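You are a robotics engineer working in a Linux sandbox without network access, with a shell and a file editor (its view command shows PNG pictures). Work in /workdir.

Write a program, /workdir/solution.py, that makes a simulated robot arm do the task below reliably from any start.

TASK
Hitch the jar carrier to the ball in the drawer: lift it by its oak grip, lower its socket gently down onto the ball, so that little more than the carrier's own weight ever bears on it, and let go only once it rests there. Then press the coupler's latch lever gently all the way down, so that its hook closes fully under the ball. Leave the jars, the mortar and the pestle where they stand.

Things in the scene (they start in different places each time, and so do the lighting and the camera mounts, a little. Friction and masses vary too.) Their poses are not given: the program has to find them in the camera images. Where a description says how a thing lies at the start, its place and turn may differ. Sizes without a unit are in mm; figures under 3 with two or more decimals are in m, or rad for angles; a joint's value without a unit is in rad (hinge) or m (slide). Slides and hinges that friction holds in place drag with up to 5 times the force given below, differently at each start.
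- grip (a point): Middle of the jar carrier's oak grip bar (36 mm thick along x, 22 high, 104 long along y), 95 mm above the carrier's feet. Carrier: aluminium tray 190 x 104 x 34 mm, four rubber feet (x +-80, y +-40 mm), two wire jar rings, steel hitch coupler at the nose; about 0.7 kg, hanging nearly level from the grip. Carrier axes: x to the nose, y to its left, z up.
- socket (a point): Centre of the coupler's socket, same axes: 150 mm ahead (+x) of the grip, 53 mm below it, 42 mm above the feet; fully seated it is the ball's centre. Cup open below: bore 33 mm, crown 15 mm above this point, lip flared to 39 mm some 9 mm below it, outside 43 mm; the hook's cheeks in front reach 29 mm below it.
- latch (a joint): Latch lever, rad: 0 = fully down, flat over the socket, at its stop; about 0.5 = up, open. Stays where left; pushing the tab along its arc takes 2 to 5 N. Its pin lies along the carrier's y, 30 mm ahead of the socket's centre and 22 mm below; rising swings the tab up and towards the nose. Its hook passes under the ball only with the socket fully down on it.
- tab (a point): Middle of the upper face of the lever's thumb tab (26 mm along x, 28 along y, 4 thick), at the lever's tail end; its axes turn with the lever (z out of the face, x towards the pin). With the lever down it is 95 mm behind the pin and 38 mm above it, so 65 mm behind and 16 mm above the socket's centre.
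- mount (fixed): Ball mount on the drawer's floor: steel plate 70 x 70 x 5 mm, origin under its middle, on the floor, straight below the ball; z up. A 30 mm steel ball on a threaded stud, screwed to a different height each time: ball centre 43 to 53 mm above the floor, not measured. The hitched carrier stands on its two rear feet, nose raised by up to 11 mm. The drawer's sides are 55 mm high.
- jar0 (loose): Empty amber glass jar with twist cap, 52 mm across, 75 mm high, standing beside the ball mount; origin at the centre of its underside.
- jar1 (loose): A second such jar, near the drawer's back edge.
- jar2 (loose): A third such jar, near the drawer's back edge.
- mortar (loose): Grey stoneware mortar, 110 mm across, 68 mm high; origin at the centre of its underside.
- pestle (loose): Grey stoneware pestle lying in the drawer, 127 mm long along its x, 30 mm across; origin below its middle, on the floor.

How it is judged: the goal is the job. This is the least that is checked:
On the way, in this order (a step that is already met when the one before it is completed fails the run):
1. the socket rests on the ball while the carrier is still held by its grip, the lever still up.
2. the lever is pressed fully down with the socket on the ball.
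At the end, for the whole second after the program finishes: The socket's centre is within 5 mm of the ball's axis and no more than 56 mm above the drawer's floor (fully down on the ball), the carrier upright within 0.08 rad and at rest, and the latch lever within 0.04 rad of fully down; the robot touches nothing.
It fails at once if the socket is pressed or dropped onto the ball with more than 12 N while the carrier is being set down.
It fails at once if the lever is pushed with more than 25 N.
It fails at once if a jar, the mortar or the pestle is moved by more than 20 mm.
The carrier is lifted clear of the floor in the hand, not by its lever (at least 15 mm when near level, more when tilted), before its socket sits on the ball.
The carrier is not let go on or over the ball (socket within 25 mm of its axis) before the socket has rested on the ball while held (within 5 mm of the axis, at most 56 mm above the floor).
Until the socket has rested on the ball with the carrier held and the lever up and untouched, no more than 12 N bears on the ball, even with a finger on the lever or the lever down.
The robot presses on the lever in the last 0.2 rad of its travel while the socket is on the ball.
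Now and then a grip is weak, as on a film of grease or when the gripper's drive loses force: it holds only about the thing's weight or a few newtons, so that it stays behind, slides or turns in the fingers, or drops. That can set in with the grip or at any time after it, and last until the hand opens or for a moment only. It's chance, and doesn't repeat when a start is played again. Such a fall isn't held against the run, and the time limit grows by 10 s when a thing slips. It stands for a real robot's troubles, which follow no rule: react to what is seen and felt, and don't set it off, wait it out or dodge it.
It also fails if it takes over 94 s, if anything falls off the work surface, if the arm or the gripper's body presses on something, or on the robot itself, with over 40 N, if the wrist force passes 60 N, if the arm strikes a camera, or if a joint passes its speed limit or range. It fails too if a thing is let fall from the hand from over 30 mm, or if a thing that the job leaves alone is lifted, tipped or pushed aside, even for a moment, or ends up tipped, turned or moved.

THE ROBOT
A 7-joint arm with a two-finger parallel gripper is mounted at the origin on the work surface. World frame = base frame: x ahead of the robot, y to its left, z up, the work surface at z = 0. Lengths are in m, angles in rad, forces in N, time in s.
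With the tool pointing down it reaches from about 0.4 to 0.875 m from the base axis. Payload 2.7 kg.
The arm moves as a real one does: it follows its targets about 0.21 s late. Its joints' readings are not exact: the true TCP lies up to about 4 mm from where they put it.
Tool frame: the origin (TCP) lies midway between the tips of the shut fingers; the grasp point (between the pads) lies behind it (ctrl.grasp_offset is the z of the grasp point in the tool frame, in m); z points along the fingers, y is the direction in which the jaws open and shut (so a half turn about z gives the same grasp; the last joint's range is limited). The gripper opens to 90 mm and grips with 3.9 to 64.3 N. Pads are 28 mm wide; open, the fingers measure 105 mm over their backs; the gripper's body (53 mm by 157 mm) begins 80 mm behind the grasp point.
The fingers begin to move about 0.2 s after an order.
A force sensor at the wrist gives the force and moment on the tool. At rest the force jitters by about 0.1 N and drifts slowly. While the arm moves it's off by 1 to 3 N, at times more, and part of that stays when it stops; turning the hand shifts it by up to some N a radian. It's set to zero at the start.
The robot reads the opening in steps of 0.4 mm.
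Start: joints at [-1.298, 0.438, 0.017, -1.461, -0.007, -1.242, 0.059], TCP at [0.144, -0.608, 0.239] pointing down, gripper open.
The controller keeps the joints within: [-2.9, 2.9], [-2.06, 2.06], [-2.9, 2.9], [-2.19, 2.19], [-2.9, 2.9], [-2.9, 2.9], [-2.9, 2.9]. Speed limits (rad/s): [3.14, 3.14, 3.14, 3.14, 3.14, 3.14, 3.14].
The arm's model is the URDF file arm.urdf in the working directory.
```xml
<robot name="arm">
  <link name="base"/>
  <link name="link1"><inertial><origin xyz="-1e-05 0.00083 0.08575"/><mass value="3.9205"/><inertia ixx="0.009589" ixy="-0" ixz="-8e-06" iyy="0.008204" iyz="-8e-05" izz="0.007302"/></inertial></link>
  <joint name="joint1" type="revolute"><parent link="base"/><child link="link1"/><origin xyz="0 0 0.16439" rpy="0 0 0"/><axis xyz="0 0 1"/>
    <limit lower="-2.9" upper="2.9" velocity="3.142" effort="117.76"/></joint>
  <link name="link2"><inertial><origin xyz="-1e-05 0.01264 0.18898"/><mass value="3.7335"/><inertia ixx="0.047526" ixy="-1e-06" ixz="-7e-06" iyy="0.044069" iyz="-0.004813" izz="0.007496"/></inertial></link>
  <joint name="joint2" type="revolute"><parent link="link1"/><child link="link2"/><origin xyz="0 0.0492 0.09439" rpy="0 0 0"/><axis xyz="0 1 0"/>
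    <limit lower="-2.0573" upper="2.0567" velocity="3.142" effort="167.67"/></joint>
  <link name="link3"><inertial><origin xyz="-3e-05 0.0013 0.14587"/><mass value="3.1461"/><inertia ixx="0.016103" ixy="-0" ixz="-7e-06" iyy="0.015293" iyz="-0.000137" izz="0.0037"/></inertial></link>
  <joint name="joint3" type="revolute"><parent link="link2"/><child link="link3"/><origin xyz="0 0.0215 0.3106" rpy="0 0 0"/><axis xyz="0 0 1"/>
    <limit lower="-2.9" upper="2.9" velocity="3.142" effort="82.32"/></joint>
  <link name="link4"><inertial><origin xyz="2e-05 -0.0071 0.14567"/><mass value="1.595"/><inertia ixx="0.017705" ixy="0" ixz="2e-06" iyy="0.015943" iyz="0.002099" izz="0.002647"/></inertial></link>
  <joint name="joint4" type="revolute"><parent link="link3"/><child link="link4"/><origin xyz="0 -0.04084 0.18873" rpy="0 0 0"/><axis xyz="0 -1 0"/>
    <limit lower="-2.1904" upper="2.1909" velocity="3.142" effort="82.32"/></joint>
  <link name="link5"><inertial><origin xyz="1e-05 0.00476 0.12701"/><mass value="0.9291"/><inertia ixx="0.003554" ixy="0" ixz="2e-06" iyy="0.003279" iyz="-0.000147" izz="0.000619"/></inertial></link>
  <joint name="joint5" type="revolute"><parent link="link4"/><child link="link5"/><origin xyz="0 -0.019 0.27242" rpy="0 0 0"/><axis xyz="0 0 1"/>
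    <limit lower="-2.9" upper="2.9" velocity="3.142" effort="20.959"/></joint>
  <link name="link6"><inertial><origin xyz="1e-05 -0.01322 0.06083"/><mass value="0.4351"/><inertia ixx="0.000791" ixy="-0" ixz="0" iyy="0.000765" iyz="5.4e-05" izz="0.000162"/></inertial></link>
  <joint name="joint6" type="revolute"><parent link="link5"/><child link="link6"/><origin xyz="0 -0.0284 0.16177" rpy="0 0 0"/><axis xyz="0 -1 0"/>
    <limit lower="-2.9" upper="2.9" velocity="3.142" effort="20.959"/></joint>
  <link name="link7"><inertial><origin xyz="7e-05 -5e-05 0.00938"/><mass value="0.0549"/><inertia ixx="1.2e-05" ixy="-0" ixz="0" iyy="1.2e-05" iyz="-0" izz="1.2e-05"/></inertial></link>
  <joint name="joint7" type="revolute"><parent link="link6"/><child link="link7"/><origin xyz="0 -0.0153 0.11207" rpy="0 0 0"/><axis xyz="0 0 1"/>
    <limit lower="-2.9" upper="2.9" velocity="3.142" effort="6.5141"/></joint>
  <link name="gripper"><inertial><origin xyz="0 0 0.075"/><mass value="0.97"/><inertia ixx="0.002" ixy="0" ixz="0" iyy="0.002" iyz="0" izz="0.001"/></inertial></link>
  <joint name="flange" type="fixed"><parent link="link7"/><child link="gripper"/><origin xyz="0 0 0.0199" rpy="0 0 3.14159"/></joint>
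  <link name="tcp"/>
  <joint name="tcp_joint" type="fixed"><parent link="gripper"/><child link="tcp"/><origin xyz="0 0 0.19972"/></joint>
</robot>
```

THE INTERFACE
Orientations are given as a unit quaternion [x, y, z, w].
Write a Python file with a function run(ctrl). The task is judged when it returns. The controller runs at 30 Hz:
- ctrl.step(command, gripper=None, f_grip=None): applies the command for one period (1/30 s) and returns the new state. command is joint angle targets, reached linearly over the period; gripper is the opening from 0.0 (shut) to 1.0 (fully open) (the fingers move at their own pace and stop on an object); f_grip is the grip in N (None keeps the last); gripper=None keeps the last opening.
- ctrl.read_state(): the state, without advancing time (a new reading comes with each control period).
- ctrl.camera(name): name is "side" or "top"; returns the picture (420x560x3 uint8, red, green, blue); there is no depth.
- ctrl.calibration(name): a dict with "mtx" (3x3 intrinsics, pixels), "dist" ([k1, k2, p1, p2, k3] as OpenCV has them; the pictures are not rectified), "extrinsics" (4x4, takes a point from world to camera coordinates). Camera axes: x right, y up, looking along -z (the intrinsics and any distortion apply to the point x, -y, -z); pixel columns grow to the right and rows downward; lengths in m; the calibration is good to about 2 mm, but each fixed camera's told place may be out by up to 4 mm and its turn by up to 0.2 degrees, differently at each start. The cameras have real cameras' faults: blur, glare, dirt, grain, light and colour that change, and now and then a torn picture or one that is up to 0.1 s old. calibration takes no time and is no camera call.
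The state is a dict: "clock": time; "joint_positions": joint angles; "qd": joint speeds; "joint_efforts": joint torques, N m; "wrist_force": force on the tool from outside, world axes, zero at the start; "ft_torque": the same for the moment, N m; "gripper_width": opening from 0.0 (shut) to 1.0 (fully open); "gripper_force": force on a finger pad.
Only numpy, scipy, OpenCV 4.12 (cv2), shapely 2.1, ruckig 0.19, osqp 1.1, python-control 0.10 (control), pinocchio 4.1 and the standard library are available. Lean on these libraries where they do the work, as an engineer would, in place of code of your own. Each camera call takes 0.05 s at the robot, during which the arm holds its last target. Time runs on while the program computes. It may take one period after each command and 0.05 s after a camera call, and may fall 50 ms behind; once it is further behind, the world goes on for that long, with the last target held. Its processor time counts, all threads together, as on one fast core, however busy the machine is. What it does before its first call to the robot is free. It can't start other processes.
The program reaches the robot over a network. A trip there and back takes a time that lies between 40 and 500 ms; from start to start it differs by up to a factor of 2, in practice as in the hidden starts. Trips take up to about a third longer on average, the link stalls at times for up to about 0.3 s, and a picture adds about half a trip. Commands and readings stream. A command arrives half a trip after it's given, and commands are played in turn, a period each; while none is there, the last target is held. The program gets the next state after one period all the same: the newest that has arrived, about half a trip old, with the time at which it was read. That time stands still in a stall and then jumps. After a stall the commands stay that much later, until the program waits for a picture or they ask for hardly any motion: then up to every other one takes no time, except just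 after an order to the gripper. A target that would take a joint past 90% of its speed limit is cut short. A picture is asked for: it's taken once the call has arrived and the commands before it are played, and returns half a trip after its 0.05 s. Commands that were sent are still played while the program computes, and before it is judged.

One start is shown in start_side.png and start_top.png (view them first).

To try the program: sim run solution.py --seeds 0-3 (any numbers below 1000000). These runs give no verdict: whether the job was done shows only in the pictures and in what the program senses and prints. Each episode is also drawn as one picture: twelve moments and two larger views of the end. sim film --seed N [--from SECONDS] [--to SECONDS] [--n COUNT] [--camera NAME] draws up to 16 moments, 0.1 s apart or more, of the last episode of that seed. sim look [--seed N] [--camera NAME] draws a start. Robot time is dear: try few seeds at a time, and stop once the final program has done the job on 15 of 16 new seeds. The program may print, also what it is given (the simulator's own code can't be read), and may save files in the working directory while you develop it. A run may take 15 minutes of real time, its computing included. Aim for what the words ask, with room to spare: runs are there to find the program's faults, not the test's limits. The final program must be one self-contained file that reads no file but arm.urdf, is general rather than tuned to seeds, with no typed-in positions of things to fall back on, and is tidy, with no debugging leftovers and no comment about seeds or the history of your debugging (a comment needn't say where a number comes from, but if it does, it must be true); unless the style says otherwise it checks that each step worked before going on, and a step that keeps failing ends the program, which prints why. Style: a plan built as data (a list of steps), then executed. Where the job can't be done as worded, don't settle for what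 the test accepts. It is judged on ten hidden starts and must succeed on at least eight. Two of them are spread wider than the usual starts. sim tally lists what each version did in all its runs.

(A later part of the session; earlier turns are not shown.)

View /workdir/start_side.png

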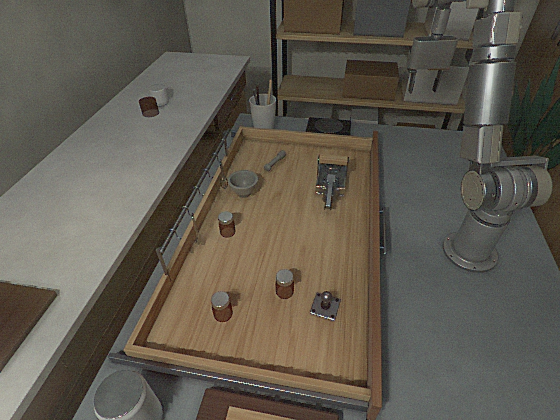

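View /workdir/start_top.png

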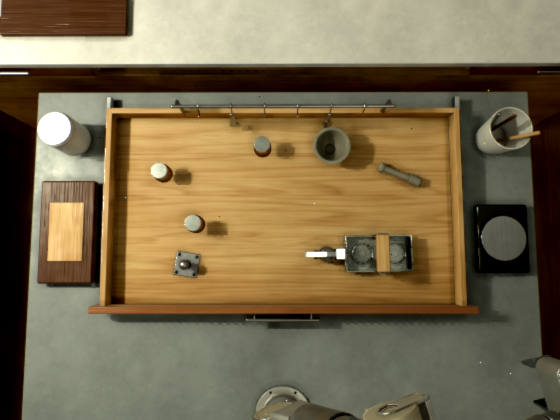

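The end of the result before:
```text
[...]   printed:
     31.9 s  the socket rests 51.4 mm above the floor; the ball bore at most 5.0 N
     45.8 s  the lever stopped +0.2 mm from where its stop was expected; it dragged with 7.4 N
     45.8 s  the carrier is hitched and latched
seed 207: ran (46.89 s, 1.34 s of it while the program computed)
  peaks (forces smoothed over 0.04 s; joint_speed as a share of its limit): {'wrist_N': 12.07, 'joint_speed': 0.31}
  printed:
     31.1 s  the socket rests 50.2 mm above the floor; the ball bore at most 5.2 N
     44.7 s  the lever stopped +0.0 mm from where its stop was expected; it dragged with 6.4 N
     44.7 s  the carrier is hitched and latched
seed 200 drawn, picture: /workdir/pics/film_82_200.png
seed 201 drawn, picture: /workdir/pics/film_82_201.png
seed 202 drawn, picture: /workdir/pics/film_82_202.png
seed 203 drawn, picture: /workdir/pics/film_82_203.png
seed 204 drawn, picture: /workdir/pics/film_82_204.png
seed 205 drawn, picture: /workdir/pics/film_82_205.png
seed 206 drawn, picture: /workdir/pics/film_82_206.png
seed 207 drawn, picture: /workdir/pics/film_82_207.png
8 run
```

```bash
cd /workdir; sim run solution.py --seeds 208-215; python - <<'E'
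import cv2,glob,numpy as np
o=[]
for s in range(200,216):
    im=cv2.imread(sorted(glob.glob(f'pics/film_*_{s}.png'))[-1])[675:,600:][190:370,255:405]
    im=(im/np.percentile(im,97)*230).clip(0,255).astype('u1');im=cv2.resize(im,None,fx=2.4,fy=2.4,interpolation=cv2.INTER_CUBIC);cv2.putText(im,str(s),(5,20),0,.7,(0,255,255),2);o.append(im)
cv2.imwrite('z.png',np.vstack([np.hstack(o[r*4:r*4+4]) for r in range(4)]))
E
sim tally
```

View /workdir/z.png

```text
seed 208: ran (50.12 s, 1.32 s of it while the program computed)
  peaks (forces smoothed over 0.04 s; joint_speed as a share of its limit): {'wrist_N': 14.85, 'joint_speed': 0.32}
  printed:
     33.3 s  the socket rests 50.9 mm above the floor; the ball bore at most 5.4 N
     47.9 s  the lever stopped +0.0 mm from where its stop was expected; it dragged with 9.7 N
     47.9 s  the carrier is hitched and latched
seed 209: ran (53.82 s, 1.36 s of it while the program computed)
  peaks (forces smoothed over 0.04 s; joint_speed as a share of its limit): {'wrist_N': 11.81, 'joint_speed': 0.33}
  printed:
     38.1 s  the socket rests 43.6 mm above the floor; the ball bore at most 4.6 N
     51.7 s  the lever stopped +0.4 mm from where its stop was expected; it dragged with 5.0 N
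     51.7 s  the carrier is hitched and latched
seed 210: ran (52.79 s, 1.32 s of it while the program computed)
  peaks (forces smoothed over 0.04 s; joint_speed as a share of its limit): {'wrist_N': 9.22, 'joint_speed': 0.27}
  printed:
     37.4 s  the socket rests 42.8 mm above the floor; the ball bore at most 2.3 N
     50.8 s  the lever stopped -0.5 mm from where its stop was expected; it dragged with 3.2 N
     50.8 s  the carrier is hitched and latched
seed 211: ran (52.16 s, 1.34 s of it while the program computed)
  peaks (forces smoothed over 0.04 s; joint_speed as a share of its limit): {'wrist_N': 14.45, 'joint_speed': 0.33}
  printed:
     35.5 s  the socket rests 45.0 mm above the floor; the ball bore at most 4.2 N
     49.9 s  the lever stopped -0.1 mm from where its stop was expected; it dragged with 9.7 N
     49.9 s  the carrier is hitched and latched
seed 212: ran (49.74 s, 1.4 s of it while the program computed)
  peaks (forces smoothed over 0.04 s; joint_speed as a share of its limit): {'wrist_N': 8.24, 'joint_speed': 0.27}
  printed:
     34.1 s  the socket rests 47.7 mm above the floor; the ball bore at most 4.1 N
     47.7 s  the lever stopped +0.0 mm from where its stop was expected; it dragged with 4.3 N
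     47.7 s  the carrier is hitched and latched
seed 213: ran (50.39 s, 1.3 s of it while the program computed)
  peaks (forces smoothed over 0.04 s; joint_speed as a share of its limit): {'wrist_N': 9.22, 'joint_speed': 0.31}
  printed:
     34.9 s  the socket rests 47.5 mm above the floor; the ball bore at most 4.9 N
     48.3 s  the lever stopped +0.1 mm from where its stop was expected; it dragged with 3.6 N
     48.3 s  the carrier is hitched and latched
seed 214: ran (48.14 s, 1.37 s of it while the program computed)
  peaks (forces smoothed over 0.04 s; joint_speed as a share of its limit): {'wrist_N': 11.42, 'joint_speed': 0.37}
  printed:
     33.0 s  the socket rests 47.1 mm above the floor; the ball bore at most 3.2 N
     46.1 s  the lever stopped +0.2 mm from where its stop was expected; it dragged with 4.0 N
     46.1 s  the carrier is hitched and latched
seed 215: ran (49.17 s, 1.23 s of it while the program computed)
  peaks (forces smoothed over 0.04 s; joint_speed as a share of its limit): {'wrist_N': 15.08, 'joint_speed': 0.29}
  printed:
     33.3 s  the socket rests 47.3 mm above the floor; the ball bore at most 4.9 N
     47.2 s  the lever stopped -0.1 mm from where its stop was expected; it dragged with 10.2 N
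     47.2 s  the carrier is hitched and latched
seed 208 drawn, picture: /workdir/pics/film_90_208.png
seed 209 drawn, picture: /workdir/pics/film_90_209.png
seed 210 drawn, picture: /workdir/pics/film_90_210.png
seed 211 drawn, picture: /workdir/pics/film_90_211.png
seed 212 drawn, picture: /workdir/pics/film_90_212.png
seed 213 drawn, picture: /workdir/pics/film_90_213.png
seed 214 drawn, picture: /workdir/pics/film_90_214.png
seed 215 drawn, picture: /workdir/pics/film_90_215.png
8 run
versions 1-1: 42 runs
version 2, exp.py: 2 runs, on seeds 0-1; peak wrist force 10 N, highest fall 0 mm, largest shift of a thing to be left alone 0 mm
version 3, dev.py: 4 runs, on seeds 0-3; peak wrist force 30 N, highest fall 0 mm, largest shift of a thing to be left alone 0 mm
version 4, dev.py: 4 runs, on seeds 0-3; peak wrist force 18 N, highest fall 0 mm, largest shift of a thing to be left alone 0 mm
version 5, dev.py: 8 runs, on seeds 4-11; peak wrist force 21 N, highest fall 0 mm, largest shift of a thing to be left alone 0 mm
version 6, dev.py: 8 runs, on seeds 12-19; peak wrist force 20 N, highest fall 0 mm, largest shift of a thing to be left alone 0 mm
version 7, inj20.py: 1 runs, on seeds 20; peak wrist force 15 N, highest fall 18 mm, largest shift of a thing to be left alone 0 mm
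version 8, inj21.py: 1 runs, on seeds 21; peak wrist force 16 N, highest fall 0 mm, largest shift of a thing to be left alone 0 mm
version 9, inj22.py: 1 runs, on seeds 22; peak wrist force 12 N, highest fall 2 mm, largest shift of a thing to be left alone 0 mm
version 10, inj23.py: 1 runs, on seeds 23; peak wrist force 11 N, highest fall 5 mm, largest shift of a thing to be left alone 0 mm
version 11, inj24.py: 1 runs, on seeds 24; peak wrist force 15 N, highest fall 0 mm, largest shift of a thing to be left alone 0 mm
version 12, inj25.py: 1 runs, on seeds 25; peak wrist force 10 N, highest fall 0 mm, largest shift of a thing to be left alone 0 mm
version 13, solution.py as it stands: 16 runs, on seeds 200-215; peak wrist force 15 N, highest fall 0 mm, largest shift of a thing to be left alone 0 mm
```

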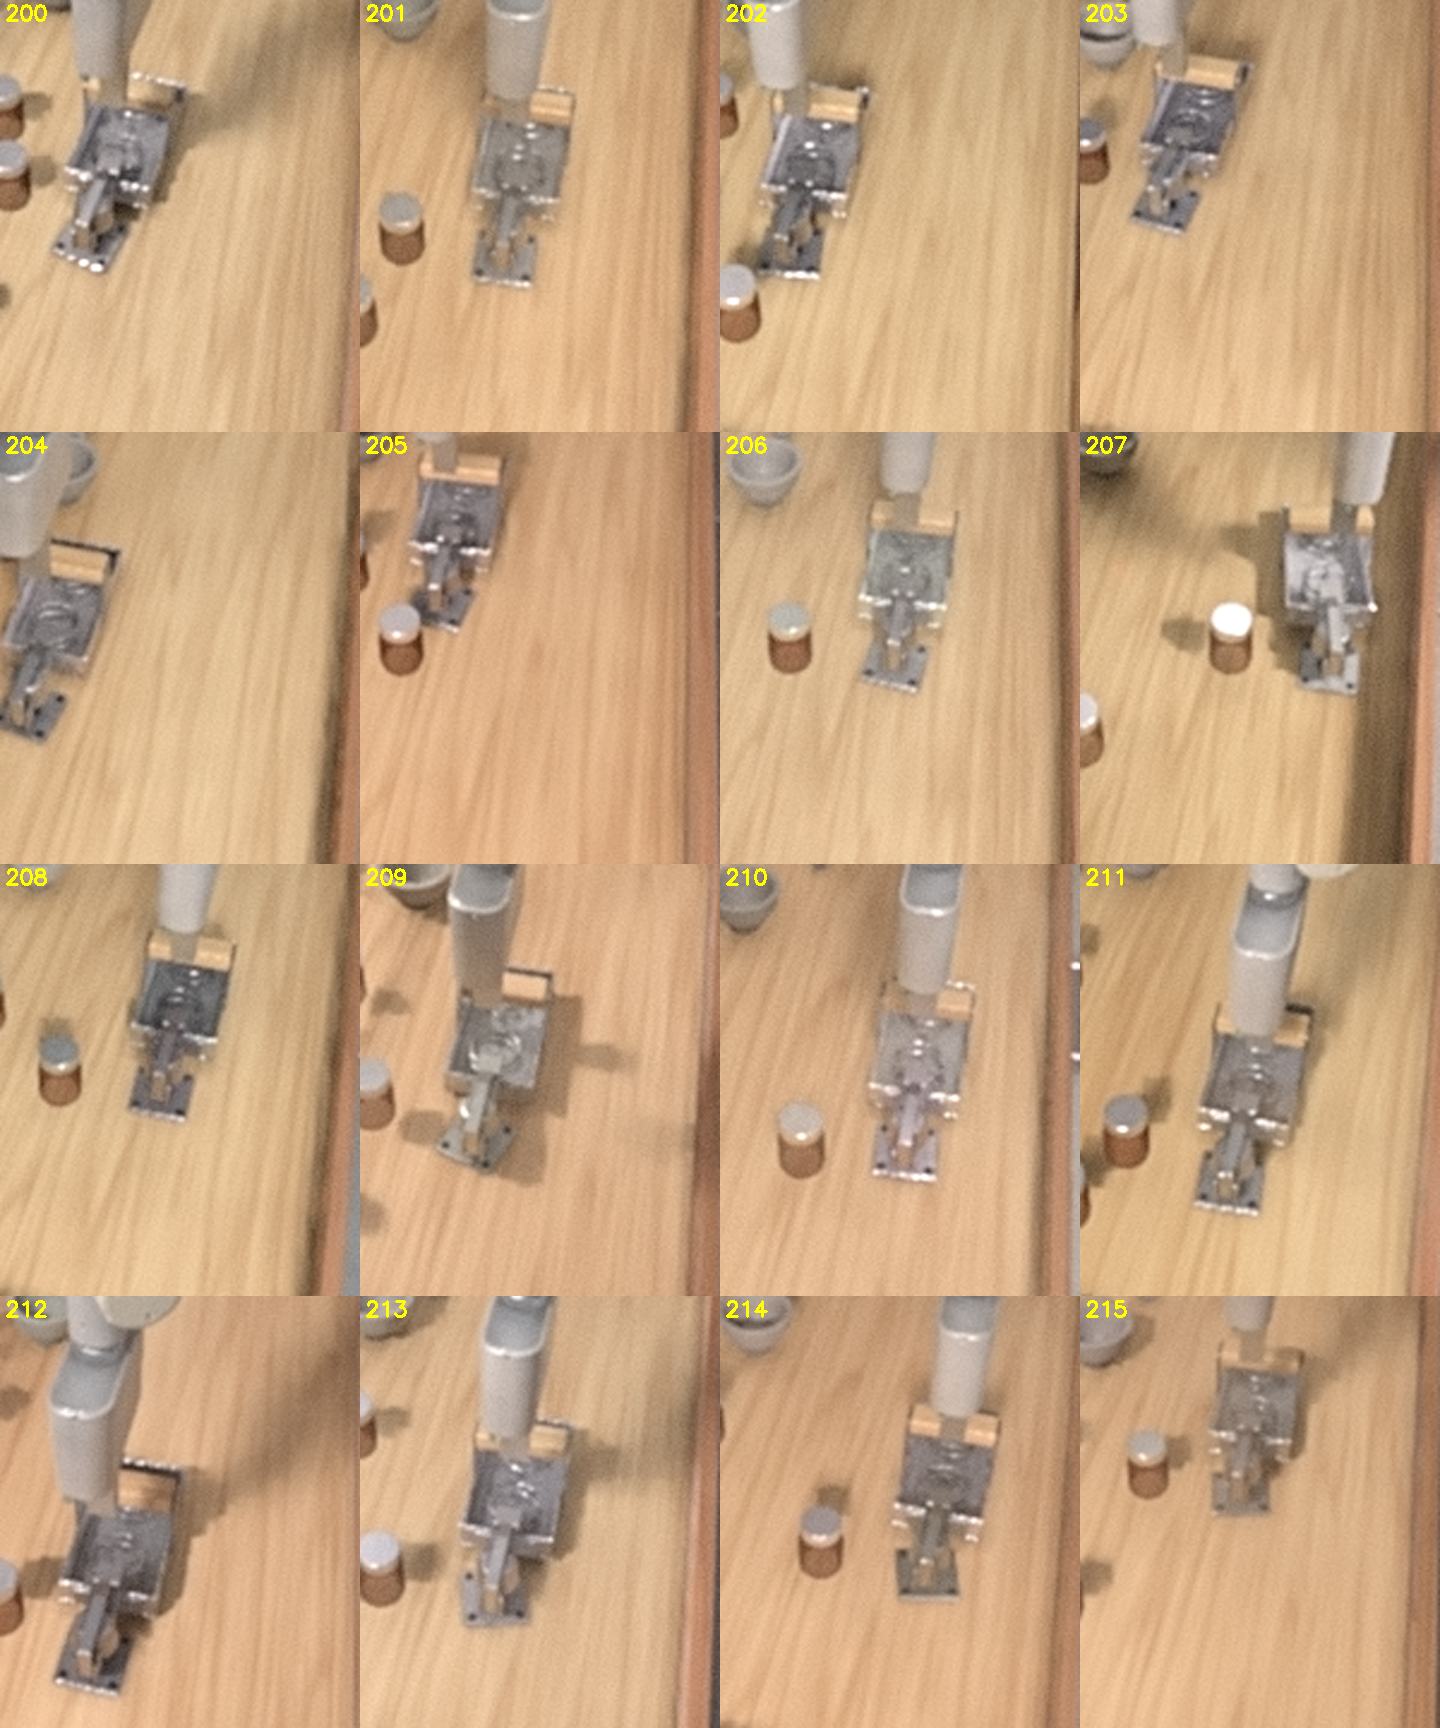

